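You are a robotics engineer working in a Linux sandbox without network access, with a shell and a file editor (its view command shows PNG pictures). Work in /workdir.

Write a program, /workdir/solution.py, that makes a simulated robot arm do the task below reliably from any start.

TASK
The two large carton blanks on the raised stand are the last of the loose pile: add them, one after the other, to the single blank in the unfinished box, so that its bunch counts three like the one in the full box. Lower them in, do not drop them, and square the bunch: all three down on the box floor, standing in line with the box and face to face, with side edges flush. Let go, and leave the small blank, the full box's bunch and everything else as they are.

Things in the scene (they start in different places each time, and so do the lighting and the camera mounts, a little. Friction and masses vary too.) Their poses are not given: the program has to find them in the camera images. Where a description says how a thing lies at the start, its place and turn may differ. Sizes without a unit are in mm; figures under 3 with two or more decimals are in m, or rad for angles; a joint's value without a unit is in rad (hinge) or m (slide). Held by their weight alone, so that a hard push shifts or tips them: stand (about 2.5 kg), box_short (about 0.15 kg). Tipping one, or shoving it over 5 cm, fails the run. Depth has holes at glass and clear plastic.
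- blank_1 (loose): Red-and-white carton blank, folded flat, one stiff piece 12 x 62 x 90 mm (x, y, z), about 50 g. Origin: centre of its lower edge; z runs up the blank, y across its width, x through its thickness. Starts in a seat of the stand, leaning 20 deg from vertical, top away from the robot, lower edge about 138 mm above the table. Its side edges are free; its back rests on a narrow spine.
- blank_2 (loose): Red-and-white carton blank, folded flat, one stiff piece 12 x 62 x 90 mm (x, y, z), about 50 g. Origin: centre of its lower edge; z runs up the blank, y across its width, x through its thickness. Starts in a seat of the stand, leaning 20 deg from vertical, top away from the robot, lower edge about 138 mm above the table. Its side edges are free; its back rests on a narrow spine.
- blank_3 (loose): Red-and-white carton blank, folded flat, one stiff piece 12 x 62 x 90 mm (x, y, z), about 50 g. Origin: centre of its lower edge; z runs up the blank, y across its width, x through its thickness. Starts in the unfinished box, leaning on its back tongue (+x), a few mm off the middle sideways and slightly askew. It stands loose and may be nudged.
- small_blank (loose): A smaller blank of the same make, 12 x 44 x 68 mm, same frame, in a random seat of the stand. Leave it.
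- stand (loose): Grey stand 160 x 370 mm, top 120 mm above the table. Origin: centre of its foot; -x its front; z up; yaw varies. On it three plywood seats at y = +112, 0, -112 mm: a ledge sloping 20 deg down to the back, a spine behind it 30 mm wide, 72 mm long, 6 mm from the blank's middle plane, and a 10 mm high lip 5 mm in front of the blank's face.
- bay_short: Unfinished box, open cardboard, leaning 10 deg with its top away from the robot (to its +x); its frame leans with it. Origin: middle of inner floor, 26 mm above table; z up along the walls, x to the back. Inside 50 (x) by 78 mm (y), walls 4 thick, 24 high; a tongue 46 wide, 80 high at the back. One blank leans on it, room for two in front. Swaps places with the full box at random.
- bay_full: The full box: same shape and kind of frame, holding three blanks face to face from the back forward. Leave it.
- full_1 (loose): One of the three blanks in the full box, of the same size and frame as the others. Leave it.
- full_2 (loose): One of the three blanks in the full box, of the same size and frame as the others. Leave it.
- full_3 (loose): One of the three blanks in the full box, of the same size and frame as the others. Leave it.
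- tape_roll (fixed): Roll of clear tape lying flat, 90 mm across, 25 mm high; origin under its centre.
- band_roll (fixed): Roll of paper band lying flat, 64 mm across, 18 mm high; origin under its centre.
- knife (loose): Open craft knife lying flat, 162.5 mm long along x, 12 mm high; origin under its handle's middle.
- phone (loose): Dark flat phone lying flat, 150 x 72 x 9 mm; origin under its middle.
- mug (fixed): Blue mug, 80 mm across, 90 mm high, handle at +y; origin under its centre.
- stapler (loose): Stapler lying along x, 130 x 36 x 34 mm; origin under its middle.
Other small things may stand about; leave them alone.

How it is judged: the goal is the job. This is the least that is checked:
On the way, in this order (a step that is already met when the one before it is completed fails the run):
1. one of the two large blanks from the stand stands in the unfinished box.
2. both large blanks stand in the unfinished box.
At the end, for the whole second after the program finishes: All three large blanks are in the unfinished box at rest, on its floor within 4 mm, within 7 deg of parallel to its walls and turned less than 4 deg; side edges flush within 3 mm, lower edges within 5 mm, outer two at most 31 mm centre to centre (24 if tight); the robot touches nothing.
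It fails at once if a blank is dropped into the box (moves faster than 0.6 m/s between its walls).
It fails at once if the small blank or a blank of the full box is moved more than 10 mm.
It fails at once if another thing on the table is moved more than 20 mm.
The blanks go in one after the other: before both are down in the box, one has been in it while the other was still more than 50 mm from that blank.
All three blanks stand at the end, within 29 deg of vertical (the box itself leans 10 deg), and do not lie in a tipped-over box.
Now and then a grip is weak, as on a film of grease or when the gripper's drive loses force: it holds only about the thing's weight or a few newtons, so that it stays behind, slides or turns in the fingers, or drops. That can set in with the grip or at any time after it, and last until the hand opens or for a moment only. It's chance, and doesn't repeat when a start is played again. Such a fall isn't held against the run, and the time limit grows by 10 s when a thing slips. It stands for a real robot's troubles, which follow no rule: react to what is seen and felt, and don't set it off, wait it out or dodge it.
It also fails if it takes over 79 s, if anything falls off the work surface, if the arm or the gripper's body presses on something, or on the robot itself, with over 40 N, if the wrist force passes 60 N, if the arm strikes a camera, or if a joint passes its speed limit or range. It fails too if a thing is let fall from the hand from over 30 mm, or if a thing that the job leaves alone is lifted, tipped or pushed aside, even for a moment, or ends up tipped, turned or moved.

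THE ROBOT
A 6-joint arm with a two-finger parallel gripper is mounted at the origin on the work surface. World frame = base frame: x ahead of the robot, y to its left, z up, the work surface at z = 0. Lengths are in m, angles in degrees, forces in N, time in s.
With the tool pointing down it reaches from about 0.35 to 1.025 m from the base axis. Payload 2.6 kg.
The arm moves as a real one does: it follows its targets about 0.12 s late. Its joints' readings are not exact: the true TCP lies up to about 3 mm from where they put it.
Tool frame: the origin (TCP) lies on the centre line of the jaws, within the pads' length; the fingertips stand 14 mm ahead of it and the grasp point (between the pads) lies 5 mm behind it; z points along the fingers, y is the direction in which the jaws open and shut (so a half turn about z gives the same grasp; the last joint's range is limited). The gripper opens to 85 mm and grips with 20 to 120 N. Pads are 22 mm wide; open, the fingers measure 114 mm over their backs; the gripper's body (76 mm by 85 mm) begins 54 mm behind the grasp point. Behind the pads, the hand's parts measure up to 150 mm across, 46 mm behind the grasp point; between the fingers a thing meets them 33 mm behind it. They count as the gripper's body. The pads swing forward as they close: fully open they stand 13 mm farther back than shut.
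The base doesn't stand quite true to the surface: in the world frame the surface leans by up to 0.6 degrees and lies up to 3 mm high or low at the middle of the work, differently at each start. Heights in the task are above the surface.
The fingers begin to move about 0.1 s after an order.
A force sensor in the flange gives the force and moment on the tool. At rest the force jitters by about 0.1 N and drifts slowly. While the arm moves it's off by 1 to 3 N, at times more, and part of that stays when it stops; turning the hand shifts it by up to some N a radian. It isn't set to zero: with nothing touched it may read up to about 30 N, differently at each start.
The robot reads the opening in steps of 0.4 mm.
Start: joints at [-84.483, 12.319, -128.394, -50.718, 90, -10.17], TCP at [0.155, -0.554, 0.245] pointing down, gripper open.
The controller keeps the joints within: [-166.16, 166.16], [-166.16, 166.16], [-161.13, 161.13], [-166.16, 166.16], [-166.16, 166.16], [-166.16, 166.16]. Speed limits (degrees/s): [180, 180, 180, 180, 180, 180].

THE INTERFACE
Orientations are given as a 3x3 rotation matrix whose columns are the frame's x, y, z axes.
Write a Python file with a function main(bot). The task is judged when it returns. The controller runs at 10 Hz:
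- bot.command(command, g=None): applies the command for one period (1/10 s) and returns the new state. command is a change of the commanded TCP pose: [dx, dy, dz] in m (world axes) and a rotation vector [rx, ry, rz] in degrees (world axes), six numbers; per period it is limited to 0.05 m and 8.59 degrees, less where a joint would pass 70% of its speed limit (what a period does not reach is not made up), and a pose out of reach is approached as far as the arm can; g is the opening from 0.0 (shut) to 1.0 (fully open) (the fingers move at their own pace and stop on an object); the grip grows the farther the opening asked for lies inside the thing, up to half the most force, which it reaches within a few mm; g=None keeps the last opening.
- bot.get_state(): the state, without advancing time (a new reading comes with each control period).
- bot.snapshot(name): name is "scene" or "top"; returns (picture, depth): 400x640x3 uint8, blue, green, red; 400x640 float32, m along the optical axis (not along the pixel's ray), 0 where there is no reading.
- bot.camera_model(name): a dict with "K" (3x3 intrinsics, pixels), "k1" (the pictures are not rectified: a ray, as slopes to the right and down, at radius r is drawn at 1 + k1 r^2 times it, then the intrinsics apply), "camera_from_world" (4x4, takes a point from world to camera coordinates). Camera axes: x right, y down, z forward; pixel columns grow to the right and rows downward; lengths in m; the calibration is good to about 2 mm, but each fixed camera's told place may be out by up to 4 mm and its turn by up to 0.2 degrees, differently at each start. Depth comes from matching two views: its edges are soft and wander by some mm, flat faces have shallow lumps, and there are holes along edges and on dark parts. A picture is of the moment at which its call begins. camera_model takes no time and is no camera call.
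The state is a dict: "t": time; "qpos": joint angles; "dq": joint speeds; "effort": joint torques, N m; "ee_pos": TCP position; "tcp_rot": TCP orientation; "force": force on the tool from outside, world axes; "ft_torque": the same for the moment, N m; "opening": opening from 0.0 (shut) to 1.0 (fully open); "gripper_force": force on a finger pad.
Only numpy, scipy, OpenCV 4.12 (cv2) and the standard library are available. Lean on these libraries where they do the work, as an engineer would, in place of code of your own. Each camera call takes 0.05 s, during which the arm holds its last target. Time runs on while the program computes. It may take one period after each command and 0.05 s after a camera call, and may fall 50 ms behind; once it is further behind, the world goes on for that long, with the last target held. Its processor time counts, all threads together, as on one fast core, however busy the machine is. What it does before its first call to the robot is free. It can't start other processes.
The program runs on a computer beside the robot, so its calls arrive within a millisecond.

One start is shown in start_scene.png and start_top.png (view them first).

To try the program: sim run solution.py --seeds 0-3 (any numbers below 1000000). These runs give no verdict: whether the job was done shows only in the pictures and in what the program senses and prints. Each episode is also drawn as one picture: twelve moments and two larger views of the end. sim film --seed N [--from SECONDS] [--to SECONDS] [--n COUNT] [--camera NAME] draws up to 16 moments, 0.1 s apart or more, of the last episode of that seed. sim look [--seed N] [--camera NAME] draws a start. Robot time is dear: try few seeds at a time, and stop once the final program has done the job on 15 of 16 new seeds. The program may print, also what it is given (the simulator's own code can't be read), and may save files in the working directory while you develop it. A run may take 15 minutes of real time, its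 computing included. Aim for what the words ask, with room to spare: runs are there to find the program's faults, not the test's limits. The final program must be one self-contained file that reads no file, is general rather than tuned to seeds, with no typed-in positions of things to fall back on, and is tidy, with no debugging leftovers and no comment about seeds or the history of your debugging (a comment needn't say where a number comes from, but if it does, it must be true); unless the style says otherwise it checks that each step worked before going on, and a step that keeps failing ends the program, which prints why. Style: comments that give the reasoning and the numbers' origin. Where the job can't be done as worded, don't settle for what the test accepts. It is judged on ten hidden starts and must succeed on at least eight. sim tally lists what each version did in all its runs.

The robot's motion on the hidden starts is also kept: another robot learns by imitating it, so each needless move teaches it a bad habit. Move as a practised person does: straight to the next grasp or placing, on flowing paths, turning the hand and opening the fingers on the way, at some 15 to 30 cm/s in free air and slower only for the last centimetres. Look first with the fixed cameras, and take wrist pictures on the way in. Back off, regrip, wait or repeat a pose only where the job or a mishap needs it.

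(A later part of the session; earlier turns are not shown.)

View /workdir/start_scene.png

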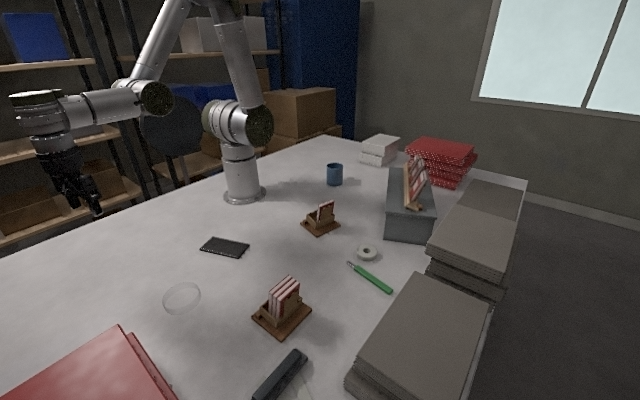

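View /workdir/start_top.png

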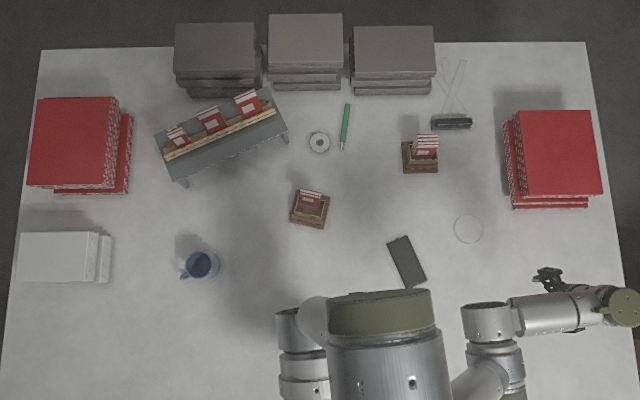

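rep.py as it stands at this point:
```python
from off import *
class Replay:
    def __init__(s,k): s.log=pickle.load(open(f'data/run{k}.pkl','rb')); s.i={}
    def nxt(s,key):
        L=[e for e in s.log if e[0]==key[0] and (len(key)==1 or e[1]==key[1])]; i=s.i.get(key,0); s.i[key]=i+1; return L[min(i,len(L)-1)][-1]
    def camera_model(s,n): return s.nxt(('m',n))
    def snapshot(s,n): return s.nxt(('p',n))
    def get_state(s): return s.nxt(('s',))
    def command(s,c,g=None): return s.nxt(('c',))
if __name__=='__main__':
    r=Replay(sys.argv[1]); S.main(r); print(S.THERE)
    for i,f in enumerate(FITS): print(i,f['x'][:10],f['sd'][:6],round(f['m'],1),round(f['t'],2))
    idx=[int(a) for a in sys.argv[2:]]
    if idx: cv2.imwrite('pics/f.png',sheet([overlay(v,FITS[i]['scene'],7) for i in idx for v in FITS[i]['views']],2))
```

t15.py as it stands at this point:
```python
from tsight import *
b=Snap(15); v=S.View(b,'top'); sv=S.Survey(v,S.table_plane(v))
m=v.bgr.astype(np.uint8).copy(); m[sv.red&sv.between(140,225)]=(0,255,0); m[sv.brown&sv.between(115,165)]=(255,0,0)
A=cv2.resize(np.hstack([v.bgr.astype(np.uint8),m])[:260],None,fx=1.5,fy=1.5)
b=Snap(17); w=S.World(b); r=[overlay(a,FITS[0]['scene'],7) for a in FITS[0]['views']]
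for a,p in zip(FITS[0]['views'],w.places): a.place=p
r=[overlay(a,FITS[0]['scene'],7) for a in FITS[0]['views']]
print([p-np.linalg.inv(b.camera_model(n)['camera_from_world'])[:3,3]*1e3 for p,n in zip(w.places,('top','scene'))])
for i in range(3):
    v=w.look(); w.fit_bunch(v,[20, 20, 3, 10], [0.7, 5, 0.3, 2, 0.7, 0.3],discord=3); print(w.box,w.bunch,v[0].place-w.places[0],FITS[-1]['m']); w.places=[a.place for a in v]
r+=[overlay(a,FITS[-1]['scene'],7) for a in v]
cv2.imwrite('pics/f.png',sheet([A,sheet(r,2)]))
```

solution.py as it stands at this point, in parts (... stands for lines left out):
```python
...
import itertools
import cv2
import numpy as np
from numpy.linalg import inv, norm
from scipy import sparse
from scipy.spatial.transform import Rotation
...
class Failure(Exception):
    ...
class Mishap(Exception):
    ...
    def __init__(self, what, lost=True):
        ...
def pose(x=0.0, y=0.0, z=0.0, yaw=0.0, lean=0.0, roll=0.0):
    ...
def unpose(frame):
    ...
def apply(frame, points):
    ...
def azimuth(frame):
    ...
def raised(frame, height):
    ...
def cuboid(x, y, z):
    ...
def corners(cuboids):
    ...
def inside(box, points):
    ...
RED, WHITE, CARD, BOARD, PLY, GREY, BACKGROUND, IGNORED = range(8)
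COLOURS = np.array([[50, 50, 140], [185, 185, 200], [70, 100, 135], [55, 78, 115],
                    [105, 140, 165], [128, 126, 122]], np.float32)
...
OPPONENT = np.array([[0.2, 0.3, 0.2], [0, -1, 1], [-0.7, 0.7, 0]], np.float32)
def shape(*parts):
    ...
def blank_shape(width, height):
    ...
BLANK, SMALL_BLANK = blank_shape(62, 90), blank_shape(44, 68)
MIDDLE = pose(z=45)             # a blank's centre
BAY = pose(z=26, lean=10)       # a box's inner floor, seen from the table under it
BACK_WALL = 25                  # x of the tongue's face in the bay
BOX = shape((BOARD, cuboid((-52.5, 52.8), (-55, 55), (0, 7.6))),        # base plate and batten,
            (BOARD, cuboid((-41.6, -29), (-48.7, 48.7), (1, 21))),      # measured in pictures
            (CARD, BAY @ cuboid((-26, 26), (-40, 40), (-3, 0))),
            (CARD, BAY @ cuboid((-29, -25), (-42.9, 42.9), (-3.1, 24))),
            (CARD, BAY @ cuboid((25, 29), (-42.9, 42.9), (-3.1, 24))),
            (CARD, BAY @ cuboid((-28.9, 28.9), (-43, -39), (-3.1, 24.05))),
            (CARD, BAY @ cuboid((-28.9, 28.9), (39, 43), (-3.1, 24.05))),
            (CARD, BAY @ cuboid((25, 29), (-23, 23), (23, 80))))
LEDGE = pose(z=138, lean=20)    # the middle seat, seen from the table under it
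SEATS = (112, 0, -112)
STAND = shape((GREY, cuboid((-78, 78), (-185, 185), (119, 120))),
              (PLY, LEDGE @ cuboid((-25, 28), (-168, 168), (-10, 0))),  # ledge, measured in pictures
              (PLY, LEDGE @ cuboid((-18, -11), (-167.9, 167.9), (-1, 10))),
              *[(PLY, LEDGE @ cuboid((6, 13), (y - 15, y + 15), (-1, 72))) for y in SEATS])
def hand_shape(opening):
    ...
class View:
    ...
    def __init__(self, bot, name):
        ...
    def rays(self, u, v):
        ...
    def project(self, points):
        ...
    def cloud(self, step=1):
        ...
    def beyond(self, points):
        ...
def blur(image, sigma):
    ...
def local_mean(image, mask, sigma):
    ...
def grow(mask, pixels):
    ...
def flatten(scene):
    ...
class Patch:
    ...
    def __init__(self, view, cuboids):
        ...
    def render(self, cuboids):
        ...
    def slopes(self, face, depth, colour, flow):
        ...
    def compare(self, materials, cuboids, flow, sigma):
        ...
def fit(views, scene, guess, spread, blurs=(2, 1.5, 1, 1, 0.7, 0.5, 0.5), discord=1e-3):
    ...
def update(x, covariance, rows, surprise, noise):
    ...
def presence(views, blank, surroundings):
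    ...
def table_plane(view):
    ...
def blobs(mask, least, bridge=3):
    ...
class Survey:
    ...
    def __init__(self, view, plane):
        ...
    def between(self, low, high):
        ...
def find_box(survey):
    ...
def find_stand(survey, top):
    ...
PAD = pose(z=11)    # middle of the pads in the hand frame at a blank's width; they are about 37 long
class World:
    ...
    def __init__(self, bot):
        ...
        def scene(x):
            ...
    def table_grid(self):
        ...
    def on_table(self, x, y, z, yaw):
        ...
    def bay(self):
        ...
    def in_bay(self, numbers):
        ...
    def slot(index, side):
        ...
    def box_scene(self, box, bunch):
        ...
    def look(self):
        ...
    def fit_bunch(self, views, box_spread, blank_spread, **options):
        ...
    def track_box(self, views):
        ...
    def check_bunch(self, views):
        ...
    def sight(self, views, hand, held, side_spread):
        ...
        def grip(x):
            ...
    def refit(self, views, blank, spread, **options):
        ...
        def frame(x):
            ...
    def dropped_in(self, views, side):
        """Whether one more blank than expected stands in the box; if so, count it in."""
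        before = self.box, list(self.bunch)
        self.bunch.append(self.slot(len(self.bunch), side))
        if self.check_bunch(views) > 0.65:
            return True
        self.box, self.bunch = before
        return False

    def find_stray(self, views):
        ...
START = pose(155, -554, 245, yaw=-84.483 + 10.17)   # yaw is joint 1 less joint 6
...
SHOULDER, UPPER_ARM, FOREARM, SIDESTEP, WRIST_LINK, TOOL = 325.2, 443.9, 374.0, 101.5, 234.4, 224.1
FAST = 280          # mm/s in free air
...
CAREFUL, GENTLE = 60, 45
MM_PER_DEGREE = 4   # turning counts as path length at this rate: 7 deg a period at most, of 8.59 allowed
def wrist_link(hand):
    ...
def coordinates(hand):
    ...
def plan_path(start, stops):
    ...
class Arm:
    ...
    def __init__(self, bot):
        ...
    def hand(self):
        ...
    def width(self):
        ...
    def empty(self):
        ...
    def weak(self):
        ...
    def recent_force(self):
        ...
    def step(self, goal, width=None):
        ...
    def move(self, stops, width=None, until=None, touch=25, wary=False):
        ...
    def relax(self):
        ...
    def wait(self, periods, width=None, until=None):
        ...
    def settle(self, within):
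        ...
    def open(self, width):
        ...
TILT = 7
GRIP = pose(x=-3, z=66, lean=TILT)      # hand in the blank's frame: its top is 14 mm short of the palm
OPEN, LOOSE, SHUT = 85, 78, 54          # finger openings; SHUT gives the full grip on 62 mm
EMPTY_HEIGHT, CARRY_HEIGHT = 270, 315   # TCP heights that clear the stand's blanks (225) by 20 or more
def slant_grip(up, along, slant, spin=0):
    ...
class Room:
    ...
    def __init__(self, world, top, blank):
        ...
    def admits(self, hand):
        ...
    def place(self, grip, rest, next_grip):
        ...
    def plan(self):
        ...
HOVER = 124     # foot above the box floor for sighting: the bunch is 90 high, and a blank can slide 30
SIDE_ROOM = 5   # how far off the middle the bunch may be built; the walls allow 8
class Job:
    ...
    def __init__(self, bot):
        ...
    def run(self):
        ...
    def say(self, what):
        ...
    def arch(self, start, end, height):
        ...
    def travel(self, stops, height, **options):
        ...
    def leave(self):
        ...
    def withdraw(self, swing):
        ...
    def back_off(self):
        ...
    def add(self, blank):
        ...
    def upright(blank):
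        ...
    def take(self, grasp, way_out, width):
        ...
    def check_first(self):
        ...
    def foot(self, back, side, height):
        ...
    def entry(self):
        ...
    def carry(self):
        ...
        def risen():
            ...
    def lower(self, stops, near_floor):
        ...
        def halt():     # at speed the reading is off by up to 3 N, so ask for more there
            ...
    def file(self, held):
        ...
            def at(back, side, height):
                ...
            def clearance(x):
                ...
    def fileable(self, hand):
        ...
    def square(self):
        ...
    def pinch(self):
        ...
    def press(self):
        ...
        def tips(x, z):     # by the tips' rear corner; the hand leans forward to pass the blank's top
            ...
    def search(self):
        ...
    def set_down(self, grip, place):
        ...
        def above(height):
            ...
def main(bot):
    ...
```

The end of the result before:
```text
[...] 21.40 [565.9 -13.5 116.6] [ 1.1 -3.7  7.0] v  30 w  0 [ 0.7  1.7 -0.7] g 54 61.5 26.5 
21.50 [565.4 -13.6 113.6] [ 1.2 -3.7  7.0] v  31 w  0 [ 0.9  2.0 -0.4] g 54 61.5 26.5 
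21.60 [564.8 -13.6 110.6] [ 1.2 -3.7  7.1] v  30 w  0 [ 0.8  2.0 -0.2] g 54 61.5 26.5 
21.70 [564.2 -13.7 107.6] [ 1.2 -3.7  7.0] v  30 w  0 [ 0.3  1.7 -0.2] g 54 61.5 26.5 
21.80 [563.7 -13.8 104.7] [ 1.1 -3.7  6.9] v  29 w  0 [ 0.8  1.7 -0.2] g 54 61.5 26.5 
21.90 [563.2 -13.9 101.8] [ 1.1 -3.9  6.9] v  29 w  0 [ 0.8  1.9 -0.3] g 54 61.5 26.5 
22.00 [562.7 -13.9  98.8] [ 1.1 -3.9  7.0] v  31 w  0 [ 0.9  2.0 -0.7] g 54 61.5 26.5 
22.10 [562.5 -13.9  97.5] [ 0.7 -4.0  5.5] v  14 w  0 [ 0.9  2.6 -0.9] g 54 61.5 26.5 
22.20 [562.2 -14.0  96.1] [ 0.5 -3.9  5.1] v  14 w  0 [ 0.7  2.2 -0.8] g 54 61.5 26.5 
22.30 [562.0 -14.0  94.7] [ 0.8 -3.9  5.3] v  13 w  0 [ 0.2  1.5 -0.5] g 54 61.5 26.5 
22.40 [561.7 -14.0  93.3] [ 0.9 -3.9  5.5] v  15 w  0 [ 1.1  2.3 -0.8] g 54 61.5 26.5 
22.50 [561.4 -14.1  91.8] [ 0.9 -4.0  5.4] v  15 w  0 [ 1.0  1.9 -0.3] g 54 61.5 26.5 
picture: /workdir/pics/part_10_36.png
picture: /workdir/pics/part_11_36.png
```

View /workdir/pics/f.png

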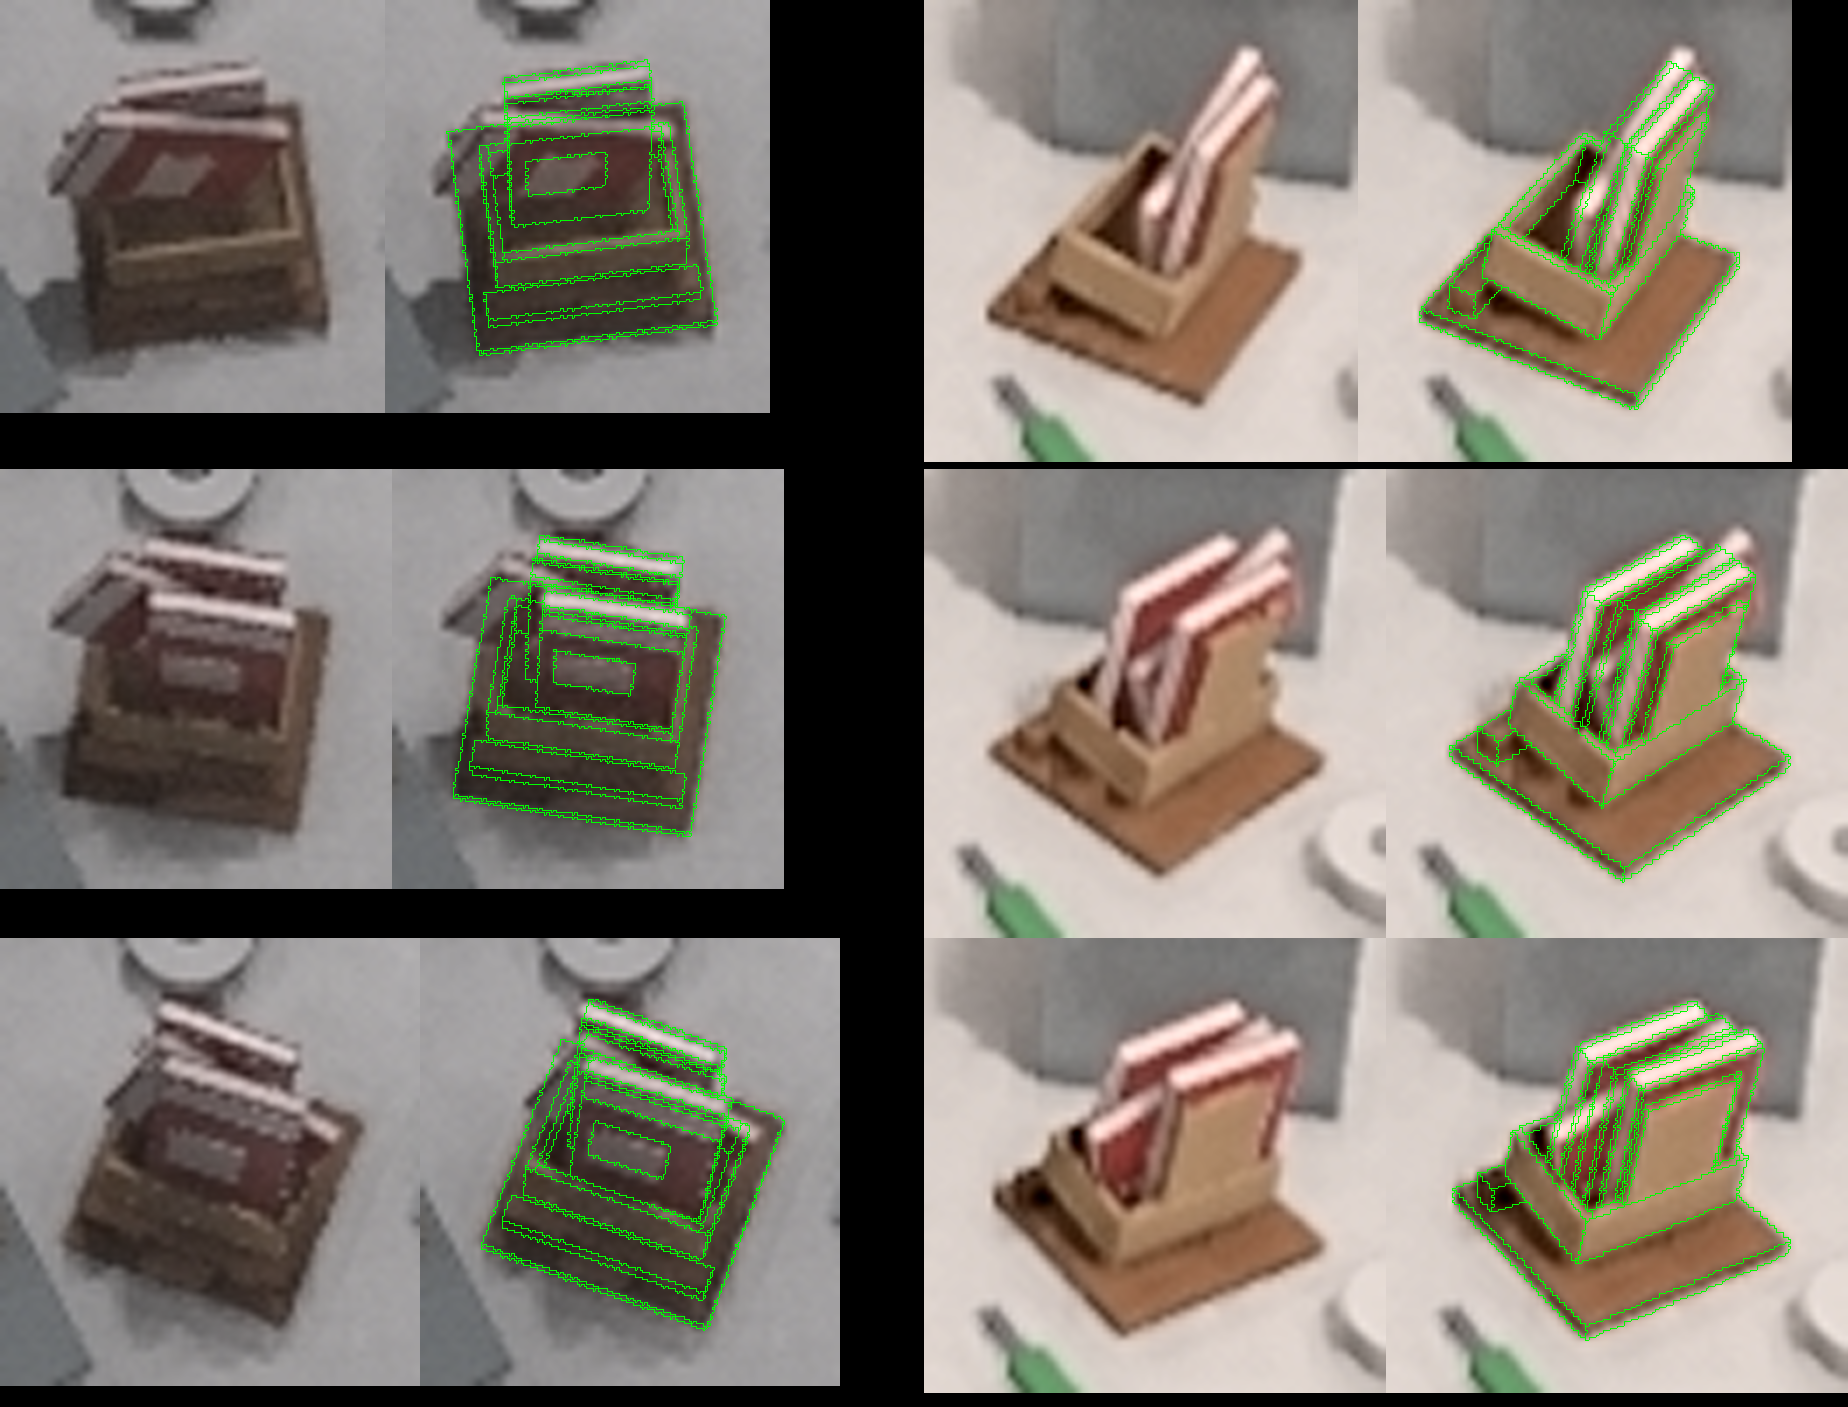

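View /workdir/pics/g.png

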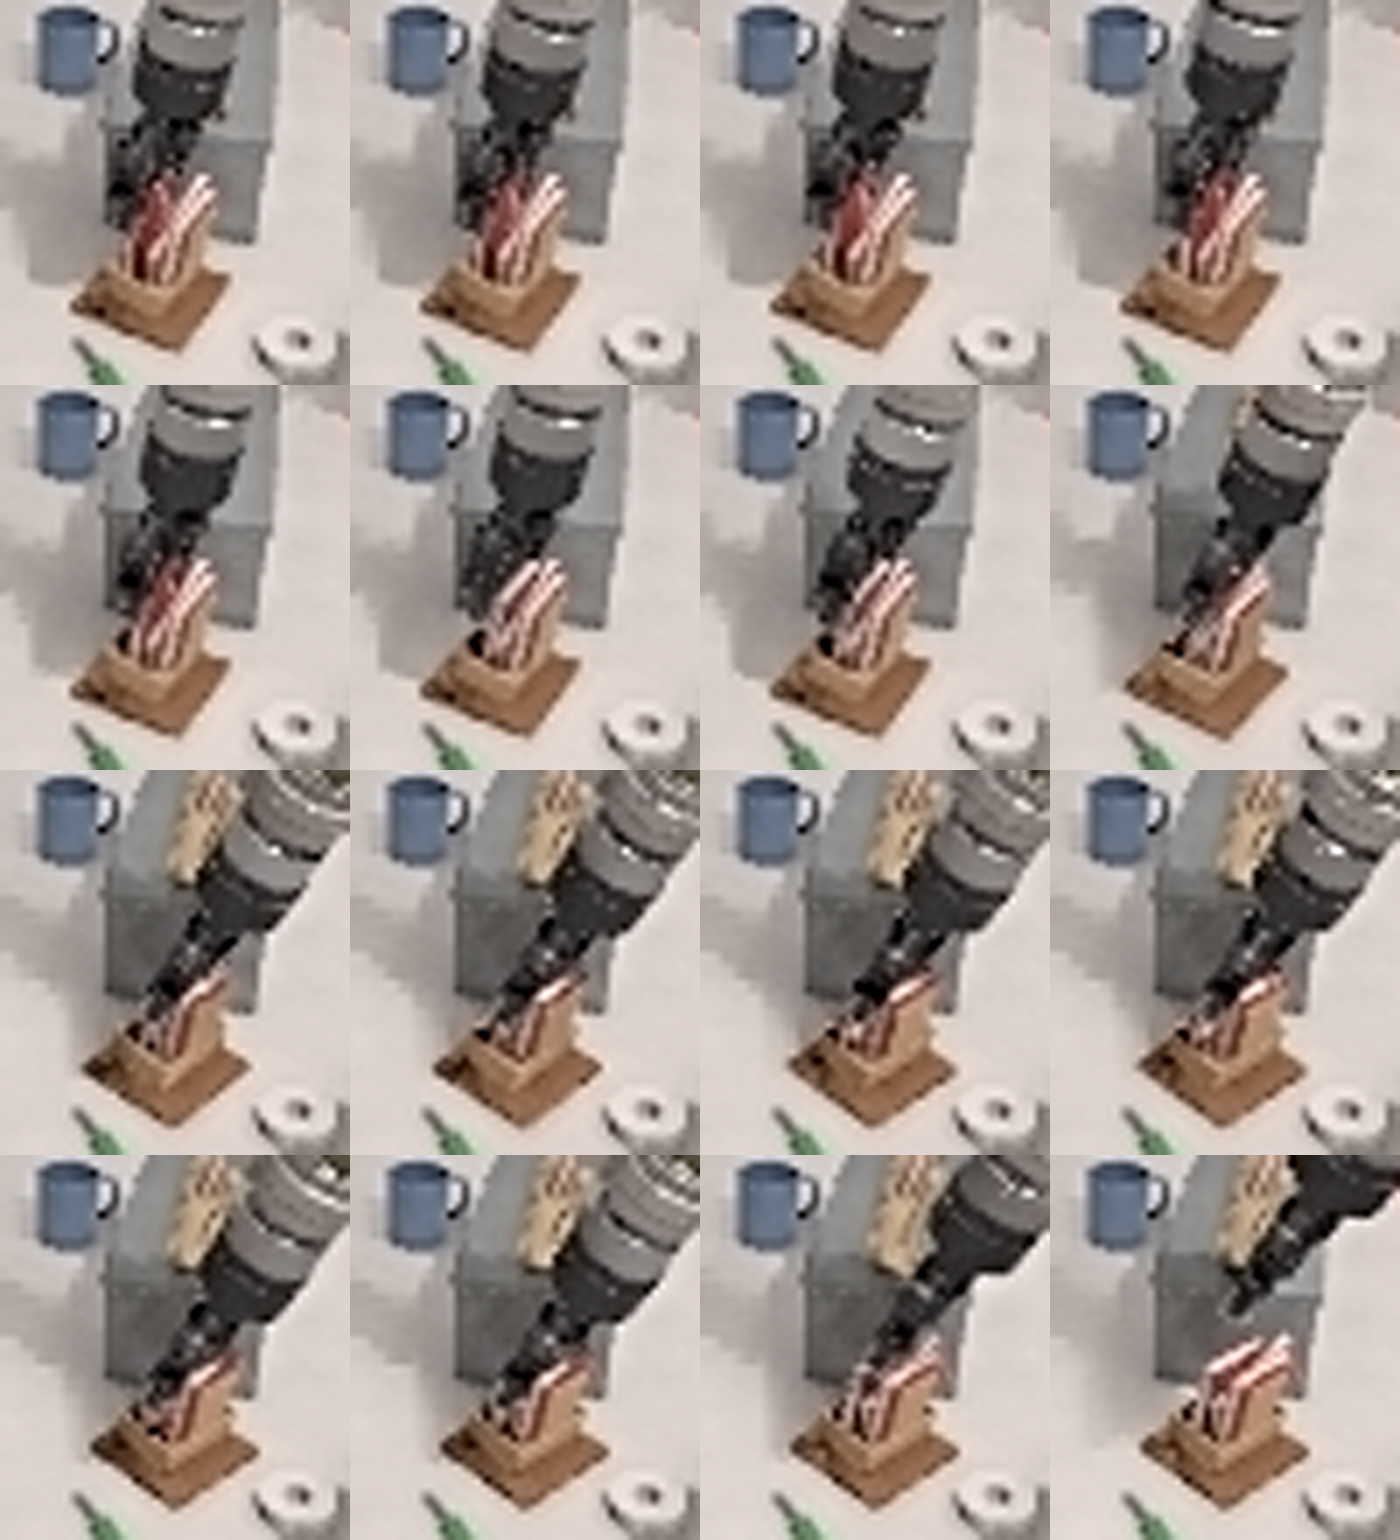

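```bash
cd /workdir && export OMP_NUM_THREADS=1 OPENBLAS_NUM_THREADS=1 && cat > t15.py <<'E'
from rep import *
from multiprocessing import Pool
def job(k):
    FITS.clear(); r=Replay(k); w=S.World(r); log=r.log; idx=[i for i,e in enumerate(log) if e[0]=='p' and e[1]=='scene'][1:]; out=[]
    for i in idx:
        st=[e for e in log[:i] if e[0]=='c'][-1][3]; v=w.look()
        if st['gripper_force']>10 and np.linalg.norm(st['ee_pos'][:2]*1e3-w.box[:2])<60: continue
        if len(w.bunch)<3: w.bunch.append(w.slot(len(w.bunch),w.bunch[0][1]))
        out.append(round(float(w.check_bunch(v)),2))
    return k,out
print(Pool(4).map(job,[9,12,13,14,16,17,19,22,25,26,27,28,29,30,31,32,34,41,45,105,124]))
r=Replay(36); w=S.World(r); v=w.look(); B=w.find_stray(v); print(None if B is None else S.unpose(np.linalg.inv(w.bay())@B))
cv2.imwrite('pics/f.png',sheet([overlay(a,[(S.BLANK,B)],6) for a in v],2))
try: print(S.Job.upright(B),S.Room(w,v[0],B).plan())
except S.Failure as e: print(e)
E
timeout 600 python t15.py
```

```text
[(9, [0.9, 0.85]), (12, [0.9, 0.91]), (13, [0.91, 0.89]), (14, [0.93, 0.92]), (16, [0.89, 0.88]), (17, [0.93, 0.93]), (19, [0.83, 0.88]), (22, [0.85, 0.89]), (25, [0.9, 0.93]), (26, [0.86, 0.84]), (27, [0.9, 0.88]), (28, [0.93, 0.88, 0.93]), (29, [0.93, 0.91, 0.92]), (30, [0.86, 0.83]), (31, [0.86, 0.91]), (32, [0.93, 0.89]), (34, [0.94, 0.93]), (41, [0.85, 0.87]), (45, [0.88, 0.89]), (105, [0.89, 0.92]), (124, [0.93, 0.92])]
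[  4.8 -35.1  36.6  -5.5  -8.2 -63. ]
there is no room to take the fallen blank
```

```bash
cd /workdir && python - <<'E'
s=open('solution.py').read()
a="        if self.check_bunch(views) > 0.65:\n"
assert a in s
s=s.replace(a,"        if self.check_bunch(views) > 0.8:       # strict: one lying across the walls still scores 0.7\n")
open('solution.py','w').write(s)
E
sed -n 255,303p solution.py; sed -n 1012,1110p solution.py; md5sum solution.py; sim run solution.py --seeds 126-131
```

```text

    def compare(self, materials, cuboids, flow, sigma):
        """Gauss-Newton terms (J'J, J'r) and mean squared misfit of drawing against picture."""
        face, depth = self.render(cuboids)
        seen = np.bincount(face.ravel(), minlength=3 * len(cuboids) + 1) > 0
        material, label = np.append(np.repeat(materials, 3), BACKGROUND)[seen], (np.cumsum(seen) - 1)[face]
        cover = np.bincount((self.pixel * len(material) + label).ravel(), minlength=self.depth.size * len(material))
        cover = cover.reshape(*self.depth.shape, -1).astype(np.float32) / 9
        solid = material < BACKGROUND

        # Use the model's outline and a rim around it, less what the hand or the arm hides.
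        rim = int(0.5 + 1.7 * sigma)
        outline = grow(cover[..., solid].any(-1), rim)
        nearest = cv2.erode(np.minimum(depth[1::3, 1::3], 9000), np.ones((9, 9)))
        hidden = grow((self.depth > 0) & (self.depth < nearest - 60) & (nearest < 9000), 2)
        hidden |= cover[..., material == IGNORED].any(-1)
        keep = outline & ~hidden
        if keep.sum() < 30:
            return 0, 0, np.nan

        # The background is carried in from outside the rim.  Lighting varies, so each face gets the
        # colour that suits it best, but with a pull toward one shared by its material, worth about
        # a blur spot's area: else a thin face on the outline could take on the table's colour.
        backdrop = local_mean(self.image, ~outline & ~hidden, 1 + rim)
        image = blur(self.image, np.sqrt(sigma ** 2 - 0.4 ** 2))    # the lens gives about 0.4 px
        image = image - blur(backdrop * cover[..., ~solid].sum(-1, keepdims=True), sigma)
        cover = blur(np.ascontiguousarray(cover[..., solid]), sigma)
        usual, alike = COLOURS[material[solid]] @ OPPONENT.T, material[solid, None] == material[solid]
        pull = inv(np.eye(len(alike)) / (10 * sigma ** 2) + alike / 2).astype(np.float32)
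        to_paint = np.linalg.solve(cover[keep].T @ cover[keep] + pull, cover[keep].T)
        paint = np.zeros((len(material), 3), np.float32)
        paint[solid] = usual + to_paint @ (image - cover @ usual)[keep]
        colour = np.where(solid[label, None], paint[label], backdrop.reshape(-1, 3)[self.pixel])
        slopes = blur(self.slopes(face, depth, colour, flow), sigma)
        slopes -= cover @ (to_paint @ slopes[keep])     # less what repainting would take up

        # Residual and slopes side by side, high-passed against shading, outliers weighted down.
        terms = np.dstack([image - cover @ paint[solid], slopes])
        terms = (terms - local_mean(terms, keep, 2 + 2 * sigma))[keep].reshape(keep.sum(), -1, 3)
        misfit = (terms[:, 0] ** 2).sum(1)
        terms /= 25 * np.sqrt(1 + misfit / 15 ** 2)[:, None, None]  # 25: neighbouring errors are alike
        rows = terms.swapaxes(0, 1).reshape(terms.shape[1], -1)
        tint = paint[solid] - usual
        return rows[1:] @ rows[1:].T, rows[1:] @ rows[0], (misfit.sum() + np.vdot(tint, pull @ tint)) / keep.sum()


def fit(views, scene, guess, spread, blurs=(2, 1.5, 1, 1, 0.7, 0.5, 0.5), discord=1e-3):
    """Parameters x for which scene(x) looks like the two views: (x, covariance, misfit).

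            return norm((arm.hand() - grasp)[:3, 3])

        self.leaving = [(raised(self.blank @ pose(z=45) @ GRIP, 230), 170, 20)]
        hover = self.foot(self.entry() - 3, self.side / 2, HOVER) @ inv(held)
        if not self.travel([(hover, FAST, 0)], CARRY_HEIGHT,
                           until=lambda: arm.empty() or (arm.weak() and risen() < 30)):
            if arm.empty():
                # The pads reach 32 mm down the blank: if they are off it this soon, it has hardly moved.
                raise Mishap("the blank slipped out of the fingers", lost=risen() > 70)
            if not arm.weak():
                raise Failure("the hand met something while carrying a blank")
            arm.move([(grasp, GENTLE, 0)], until=arm.empty, touch=6)
            raise Mishap("the grip went weak; the blank was set back", lost=False)
        return held

    def lower(self, stops, near_floor):
        """Follow the stops until the blank touches down; returns whether it did."""
        arm, zero = self.arm, self.arm.recent_force()

        def halt():     # at speed the reading is off by up to 3 N, so ask for more there
            return arm.empty() or (arm.state["force"] - zero)[2] > (3 if near_floor() else 6)
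        touched = not arm.move(stops, until=halt, touch=12, wary=True)
        if arm.empty():
            raise Mishap("the blank slipped out of the fingers")
        if touched:
            arm.relax()
        return touched

    def file(self, held):
        """Sight the blank, set it down in front of the bunch, slide it home and let go."""
        arm, world, shift = self.arm, self.world, 0
        for _ in range(3):
            arm.wait(2)
            if arm.empty():
                raise Mishap("the blank slipped out of the fingers")
            views = world.look()
            if self.disturbed:
                world.track_box(views)
            grip, x, covariance, slipped = world.sight(views, arm.hand(), held, self.skew_spread)
            arm.faltered |= slipped

            def at(back, side, height):
                return self.foot(back, side, height) @ inv(grip(x))

            def clearance(x):
                """Height of the foot's front edge, which lands first, above the box floor."""
                return apply(inv(world.bay()) @ arm.hand() @ grip(x), [-6, 0, 0])[2]

            entry, side = self.entry() + shift, self.side / 2
            if not self.fileable(at(entry, side, 0)):
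                place = Room(world, views[0], arm.goal @ grip(x)).place(inv(grip(x)), np.eye(4), GRIP)
                if place is None:
                    raise Failure("the blank has turned in the fingers and there is no room to take it anew")
                self.set_down(inv(grip(x)), place)
                raise Mishap("the blank had turned too far in the fingers; it now stands on the table", lost=False)
            hover, unloaded = arm.goal, arm.recent_force()
            # Line the foot up while it is still above the bunch, as a slip may have swung it over that.
            # Ease it past the bunch's top (90) and the walls' (24), and feel for the floor.
            touched = self.lower([(at(entry - 2, side, 100), 150, 4), (at(entry - 2, side, 82), CAREFUL, 4),
                                  (at(entry, side, 32), 150, 4), (at(entry, side, 6), CAREFUL, 2),
                                  (at(entry, side, -8), 14, 0)], lambda: clearance(x) < 10)
            if clearance(x) < 9:
                break
            self.say(f"the blank met something {clearance(x):.0f} mm above the floor")
            shift += -5 if clearance(x) > 60 else 5     # away from the bunch, or from the front wall
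            self.disturbed = arm.faltered = True
            arm.move([(hover, 150, 0)], touch=50)
        else:
            raise Failure("the blank will not go into the box")

        # The floor's height settles what the camera left open (touch is good to about 0.6 mm).
        # With no touch the blank has yielded in a weak grip and is down all the same.
        rest = clearance(x)
        if touched:
            slope = np.array([[clearance(x + nudge) - rest for nudge in 0.01 * np.eye(6)]]) / 0.01
            covariance[2, 2] += max(rest ** 2 - 3 ** 2, 0)      # over 3 mm off: it has slid since the sighting
            x, _ = update(x, covariance, slope, [-rest], 0.6 ** 2)
        # Take the weight off first, or the floor's friction drags the light box along.  Then aim
        # 1.2 mm short of a tight bunch: the foot was seen to end some 2 mm past its aim (mostly the
        # arm's overshoot), so this closes every gap and nudges the box by only 1 or 2 mm.
        slot, floor = world.slot(len(world.bunch), self.side), clearance(x)
        arm.step(pose(z=3) @ arm.goal)
        arm.wait(4, until=lambda: (arm.state["force"] - unloaded)[2] < 2)
        arm.move([(at(slot[0] + 6 - 1.2, self.side, floor + 1), 40, 0)])
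        arm.settle(0.9)
        self.skew = (grip(x) @ GRIP @ PAD)[1, 3]
        arm.open(LOOSE)
        world.bunch.append(slot)
        self.unchecked = True
        self.leave()

    def fileable(self, hand):
        """Whether the arm can hold this pose, the last of the way down, with the pads off the bunch."""
        return wrist_link(hand) is not None and abs(unpose(inv(self.world.bay()) @ hand)[4]) < 22

    # ---- squaring

    def square(self):
        """Pinch the bunch flush, look at it, and put right what is still out."""
dbd38734c797d90f1a505aee1ba4127a  solution.py
seed 126: ran (33.51 s, 1.31 s of it while the program computed)
  peaks (forces smoothed over 0.04 s; joint_speed as a share of its limit): {'wrist_N': 10.82, 'joint_speed': 0.25}
  printed:
    31.8 s: done; outer centres 24.3 mm apart, side edges within 0.5 mm, lower edges within 0.1 mm, turned 0.2 deg, leaning 0.9 deg
seed 127: ran (28.02 s, 1.02 s of it while the program computed)
  peaks (forces smoothed over 0.04 s; joint_speed as a share of its limit): {'wrist_N': 11.97, 'joint_speed': 0.28}
  printed:
    15.3 s: the grip went weak; the blank was set back
    26.4 s: done; outer centres 24.3 mm apart, side edges within 1.0 mm, lower edges within 0.4 mm, turned 0.3 deg, leaning 0.8 deg
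seed 128: ran (27.43 s, 1.03 s of it while the program computed)
  peaks (forces smoothed over 0.04 s; joint_speed as a share of its limit): {'wrist_N': 14.96, 'joint_speed': 0.23}
  printed:
    25.8 s: done; outer centres 23.8 mm apart, side edges within 0.6 mm, lower edges within 0.5 mm, turned 0.2 deg, leaning 0.4 deg
seed 129: ran (27.82 s, 1.02 s of it while the program computed)
  peaks (forces smoothed over 0.04 s; joint_speed as a share of its limit): {'wrist_N': 18.05, 'joint_speed': 0.23}
  printed:
    26.2 s: done; outer centres 23.6 mm apart, side edges within 0.4 mm, lower edges within 0.5 mm, turned 0.7 deg, leaning 0.3 deg
seed 130: ran (27.97 s, 1.07 s of it while the program computed)
  peaks (forces smoothed over 0.04 s; joint_speed as a share of its limit): {'wrist_N': 21.68, 'joint_speed': 0.27}
  printed:
    26.3 s: done; outer centres 24.4 mm apart, side edges within 0.7 mm, lower edges within 0.5 mm, turned 0.3 deg, leaning 0.7 deg
seed 131: ran (26.25 s, 0.95 s of it while the program computed)
  peaks (forces smoothed over 0.04 s; joint_speed as a share of its limit): {'wrist_N': 22.11, 'joint_speed': 0.39}
  printed:
    24.6 s: done; outer centres 24.0 mm apart, side edges within 0.5 mm, lower edges within 0.7 mm, turned 0.2 deg, leaning 0.4 deg
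seed 126 drawn, picture: /workdir/pics/film_123_126.png
seed 127 drawn, picture: /workdir/pics/film_123_127.png
seed 128 drawn, picture: /workdir/pics/film_123_128.png
seed 129 drawn, picture: /workdir/pics/film_123_129.png
seed 130 drawn, picture: /workdir/pics/film_123_130.png
seed 131 drawn, picture: /workdir/pics/film_123_131.png
6 run
```

```bash
cd /workdir && sim run solution.py --seeds 132-136
```

```text
seed 132: ran (31.67 s, 1.17 s of it while the program computed)
  peaks (forces smoothed over 0.04 s; joint_speed as a share of its limit): {'wrist_N': 16.7, 'joint_speed': 0.24}
  printed:
    18.3 s: the grip went weak; the blank was set back
    30.0 s: done; outer centres 24.2 mm apart, side edges within 0.3 mm, lower edges within 0.4 mm, turned 0.6 deg, leaning 0.3 deg
seed 133: ran (28.82 s, 1.12 s of it while the program computed)
  peaks (forces smoothed over 0.04 s; joint_speed as a share of its limit): {'wrist_N': 15.55, 'joint_speed': 0.26}
  printed:
    16.3 s: the grip went weak; the blank was set back
    27.2 s: done; outer centres 23.7 mm apart, side edges within 0.4 mm, lower edges within 0.2 mm, turned 0.6 deg, leaning 0.3 deg
seed 134: ran (25.28 s, 1.08 s of it while the program computed)
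  peaks (forces smoothed over 0.04 s; joint_speed as a share of its limit): {'wrist_N': 16.89, 'joint_speed': 0.37}
  printed:
    23.6 s: done; outer centres 24.1 mm apart, side edges within 0.7 mm, lower edges within 0.2 mm, turned 0.3 deg, leaning 0.3 deg
seed 135: ran (26.75 s, 1.15 s of it while the program computed)
  peaks (forces smoothed over 0.04 s; joint_speed as a share of its limit): {'wrist_N': 10.94, 'joint_speed': 0.27}
  printed:
    25.1 s: done; outer centres 23.6 mm apart, side edges within 0.3 mm, lower edges within 0.5 mm, turned 0.8 deg, leaning 0.5 deg
seed 136: ran (26.42 s, 1.12 s of it while the program computed)
  peaks (forces smoothed over 0.04 s; joint_speed as a share of its limit): {'wrist_N': 17.78, 'joint_speed': 0.34}
  printed:
    24.8 s: done; outer centres 24.5 mm apart, side edges within 0.4 mm, lower edges within 0.5 mm, turned 0.2 deg, leaning 0.5 deg
seed 132 drawn, picture: /workdir/pics/film_128_132.png
seed 133 drawn, picture: /workdir/pics/film_128_133.png
seed 134 drawn, picture: /workdir/pics/film_128_134.png
seed 135 drawn, picture: /workdir/pics/film_128_135.png
seed 136 drawn, picture: /workdir/pics/film_128_136.png
5 run
```

```bash
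cd /workdir && sim run solution.py --seeds 137-141; sim tally | tail -n 30; md5sum solution.py; python - <<'E'
import cv2,glob,numpy as np
t=[]
for k in range(126,142):
    im=cv2.imread(sorted(glob.glob(f'pics/film_*_{k}.png'))[-1])
    a=cv2.resize(im[0:225,0:300],(600,450),interpolation=cv2.INTER_CUBIC)[160:400,160:430]; b=im[675:,600:][160:400,160:430]
    x=np.hstack([a,b]); cv2.putText(x,str(k),(4,232),0,.7,(0,0,255),2); t.append(x)
cv2.imwrite('pics/f.png',np.vstack([np.hstack(t[i:i+4]) for i in range(0,16,4)]))
E
```

View /workdir/pics/f.png

```text
seed 137: ran (25.24 s, 0.94 s of it while the program computed)
  peaks (forces smoothed over 0.04 s; joint_speed as a share of its limit): {'wrist_N': 14.59, 'joint_speed': 0.38}
  printed:
    23.6 s: done; outer centres 24.1 mm apart, side edges within 0.6 mm, lower edges within 0.2 mm, turned 0.4 deg, leaning 0.5 deg
seed 138: ran (28.19 s, 1.09 s of it while the program computed)
  peaks (forces smoothed over 0.04 s; joint_speed as a share of its limit): {'wrist_N': 14.75, 'joint_speed': 0.29}
  printed:
    26.6 s: done; outer centres 23.5 mm apart, side edges within 0.6 mm, lower edges within 0.3 mm, turned 0.6 deg, leaning 0.6 deg
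seed 139: ran (25.57 s, 0.97 s of it while the program computed)
  peaks (forces smoothed over 0.04 s; joint_speed as a share of its limit): {'wrist_N': 10.46, 'joint_speed': 0.33}
  printed:
    23.9 s: done; outer centres 24.2 mm apart, side edges within 0.2 mm, lower edges within 0.3 mm, turned 0.4 deg, leaning 0.4 deg
seed 140: ran (29.44 s, 1.24 s of it while the program computed)
  peaks (forces smoothed over 0.04 s; joint_speed as a share of its limit): {'wrist_N': 13.58, 'joint_speed': 0.23}
  printed:
    27.7 s: done; outer centres 24.2 mm apart, side edges within 0.5 mm, lower edges within 0.4 mm, turned 0.1 deg, leaning 0.4 deg
seed 141: ran (27.23 s, 1.03 s of it while the program computed)
  peaks (forces smoothed over 0.04 s; joint_speed as a share of its limit): {'wrist_N': 12.14, 'joint_speed': 0.28}
  printed:
    14.7 s: the grip went weak; the blank was set back
    25.6 s: done; outer centres 23.7 mm apart, side edges within 0.2 mm, lower edges within 0.4 mm, turned 0.2 deg, leaning 0.7 deg
seed 137 drawn, picture: /workdir/pics/film_133_137.png
seed 138 drawn, picture: /workdir/pics/film_133_138.png
seed 139 drawn, picture: /workdir/pics/film_133_139.png
seed 140 drawn, picture: /workdir/pics/film_133_140.png
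seed 141 drawn, picture: /workdir/pics/film_133_141.png
5 run
versions 1-11: 72 runs
version 12, dbg.py: 2 runs, on seeds 22,25; peak wrist force 20 N, highest fall 0 mm, largest shift of a thing to be left alone 0 mm
version 13, dbg.py: 2 runs, on seeds 26-27; peak wrist force 23 N, highest fall 13 mm, largest shift of a thing to be left alone 2 mm
version 14, dbg.py: 2 runs, on seeds 22,25; peak wrist force 16 N, highest fall 0 mm, largest shift of a thing to be left alone 0 mm
version 15, dbg.py: 2 runs, on seeds 28-29; peak wrist force 12 N, highest fall 0 mm, largest shift of a thing to be left alone 0 mm
version 16, solution.py: 10 runs, on seeds 100-109; peak wrist force 62 N, highest fall 0 mm, largest shift of a thing to be left alone 1 mm
version 17, dbg.py: 3 runs, on seeds 30-31,105; peak wrist force 15 N, highest fall 0 mm, largest shift of a thing to be left alone 0 mm
version 18, dbg.py: 2 runs, on seeds 32,34; peak wrist force 18 N, highest fall 0 mm, largest shift of a thing to be left alone 1 mm
version 19, solution.py: 16 runs, on seeds 110-125; peak wrist force 55 N, highest fall 0 mm, largest shift of a thing to be left alone 1 mm
version 20, dbg.py: 2 runs, on seeds 105,124; peak wrist force 54 N, highest fall 6 mm, largest shift of a thing to be left alone 1 mm
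version 21, dbg.py: 2 runs, on seeds 105,124; peak wrist force 12 N, highest fall 0 mm, largest shift of a thing to be left alone 1 mm
version 22, dbg.py: 2 runs, on seeds 20,36; peak wrist force 54 N, highest fall 208 mm, largest shift of a thing to be left alone 1 mm
version 23, solution.py as it stands: 16 runs, on seeds 126-141; peak wrist force 22 N, highest fall 0 mm, largest shift of a thing to be left alone 1 mm
dbd38734c797d90f1a505aee1ba4127a  solution.py
```

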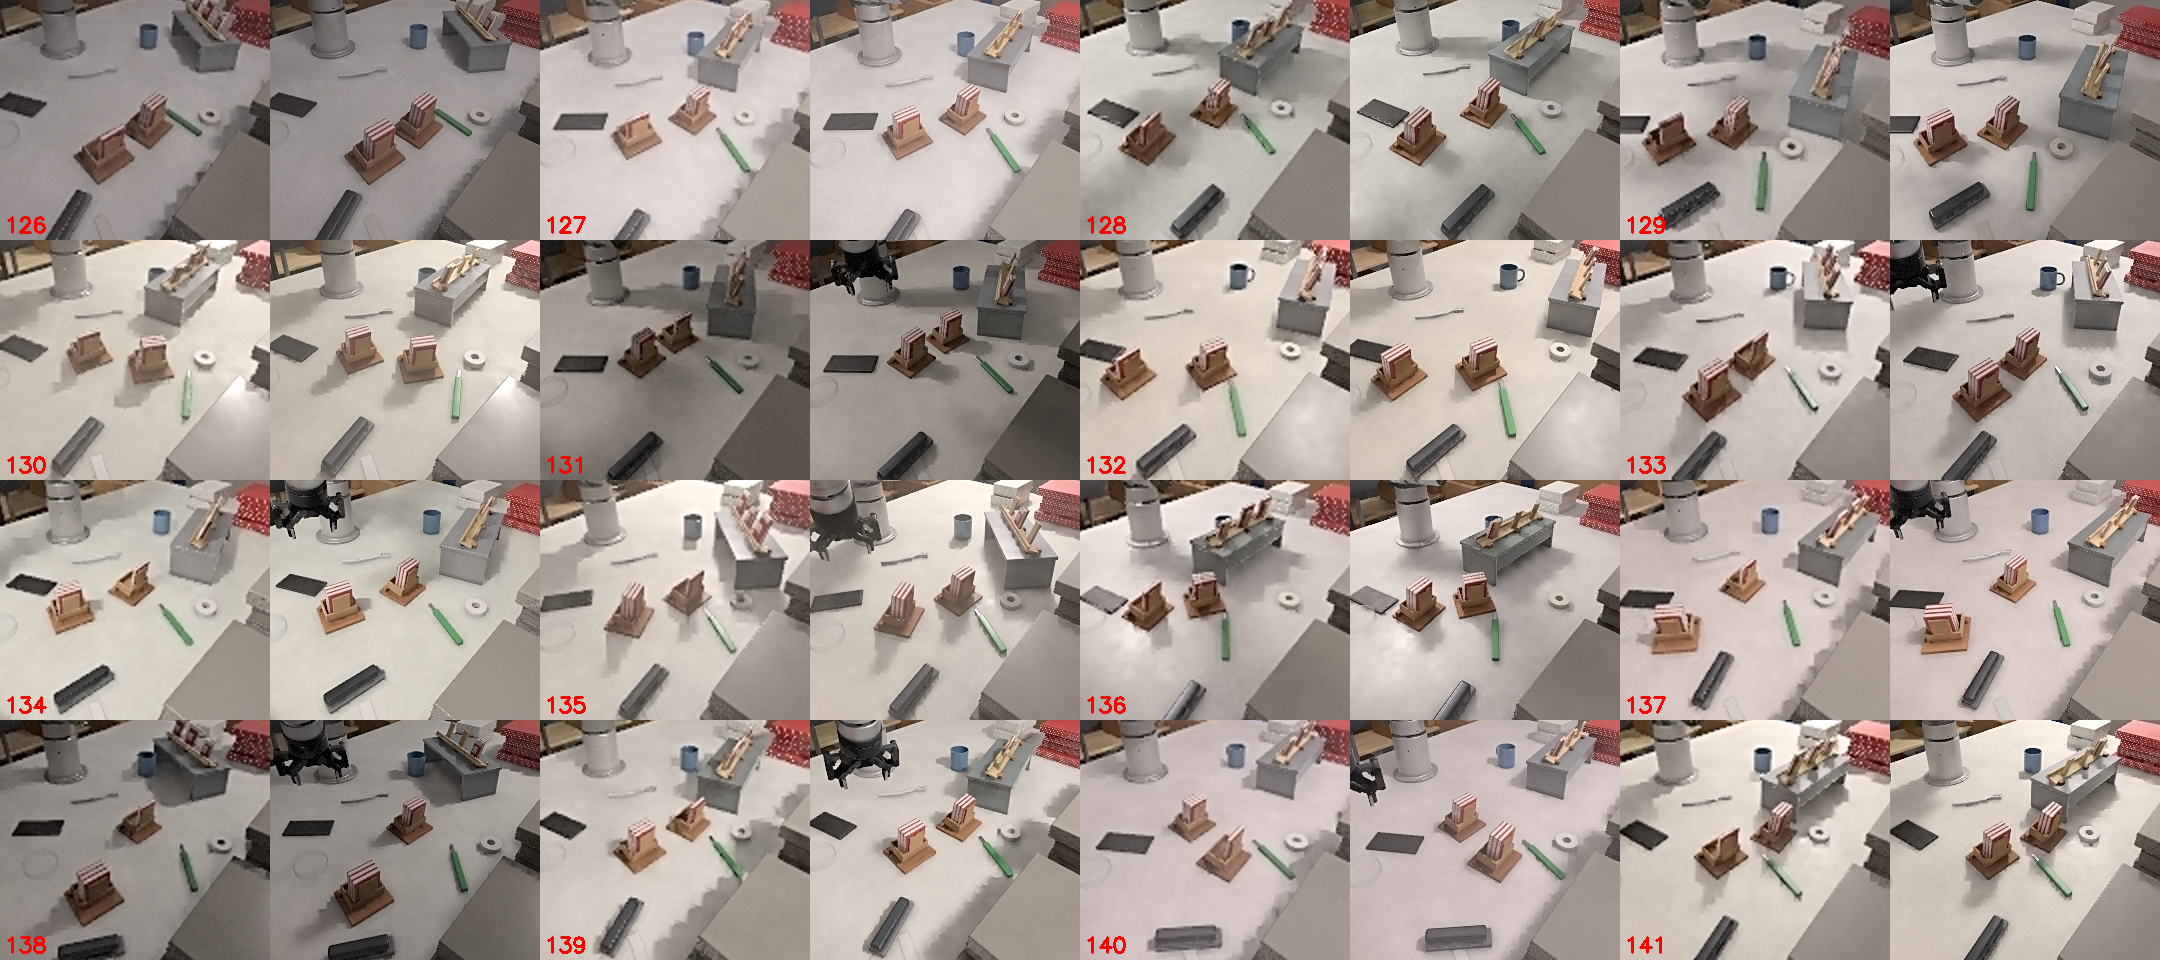

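```bash
cd /workdir && grep -n -i -E "seed|dbg|debug|todo|open\(.*['\"]|pickle|PULL\(" solution.py; grep -n -E "^(import|from)" solution.py; tail -n 8 solution.py; wc -l solution.py; md5sum solution.py
```

```text
15:import itertools
17:import cv2
18:import numpy as np
19:from numpy.linalg import inv, norm
20:from scipy import sparse
21:from scipy.spatial.transform import Rotation
        self.leave()


def main(bot):
    try:
        Job(bot).run()
    except Failure as reason:
        print("Stopped:", reason)
1210 solution.py
dbd38734c797d90f1a505aee1ba4127a  solution.py
```

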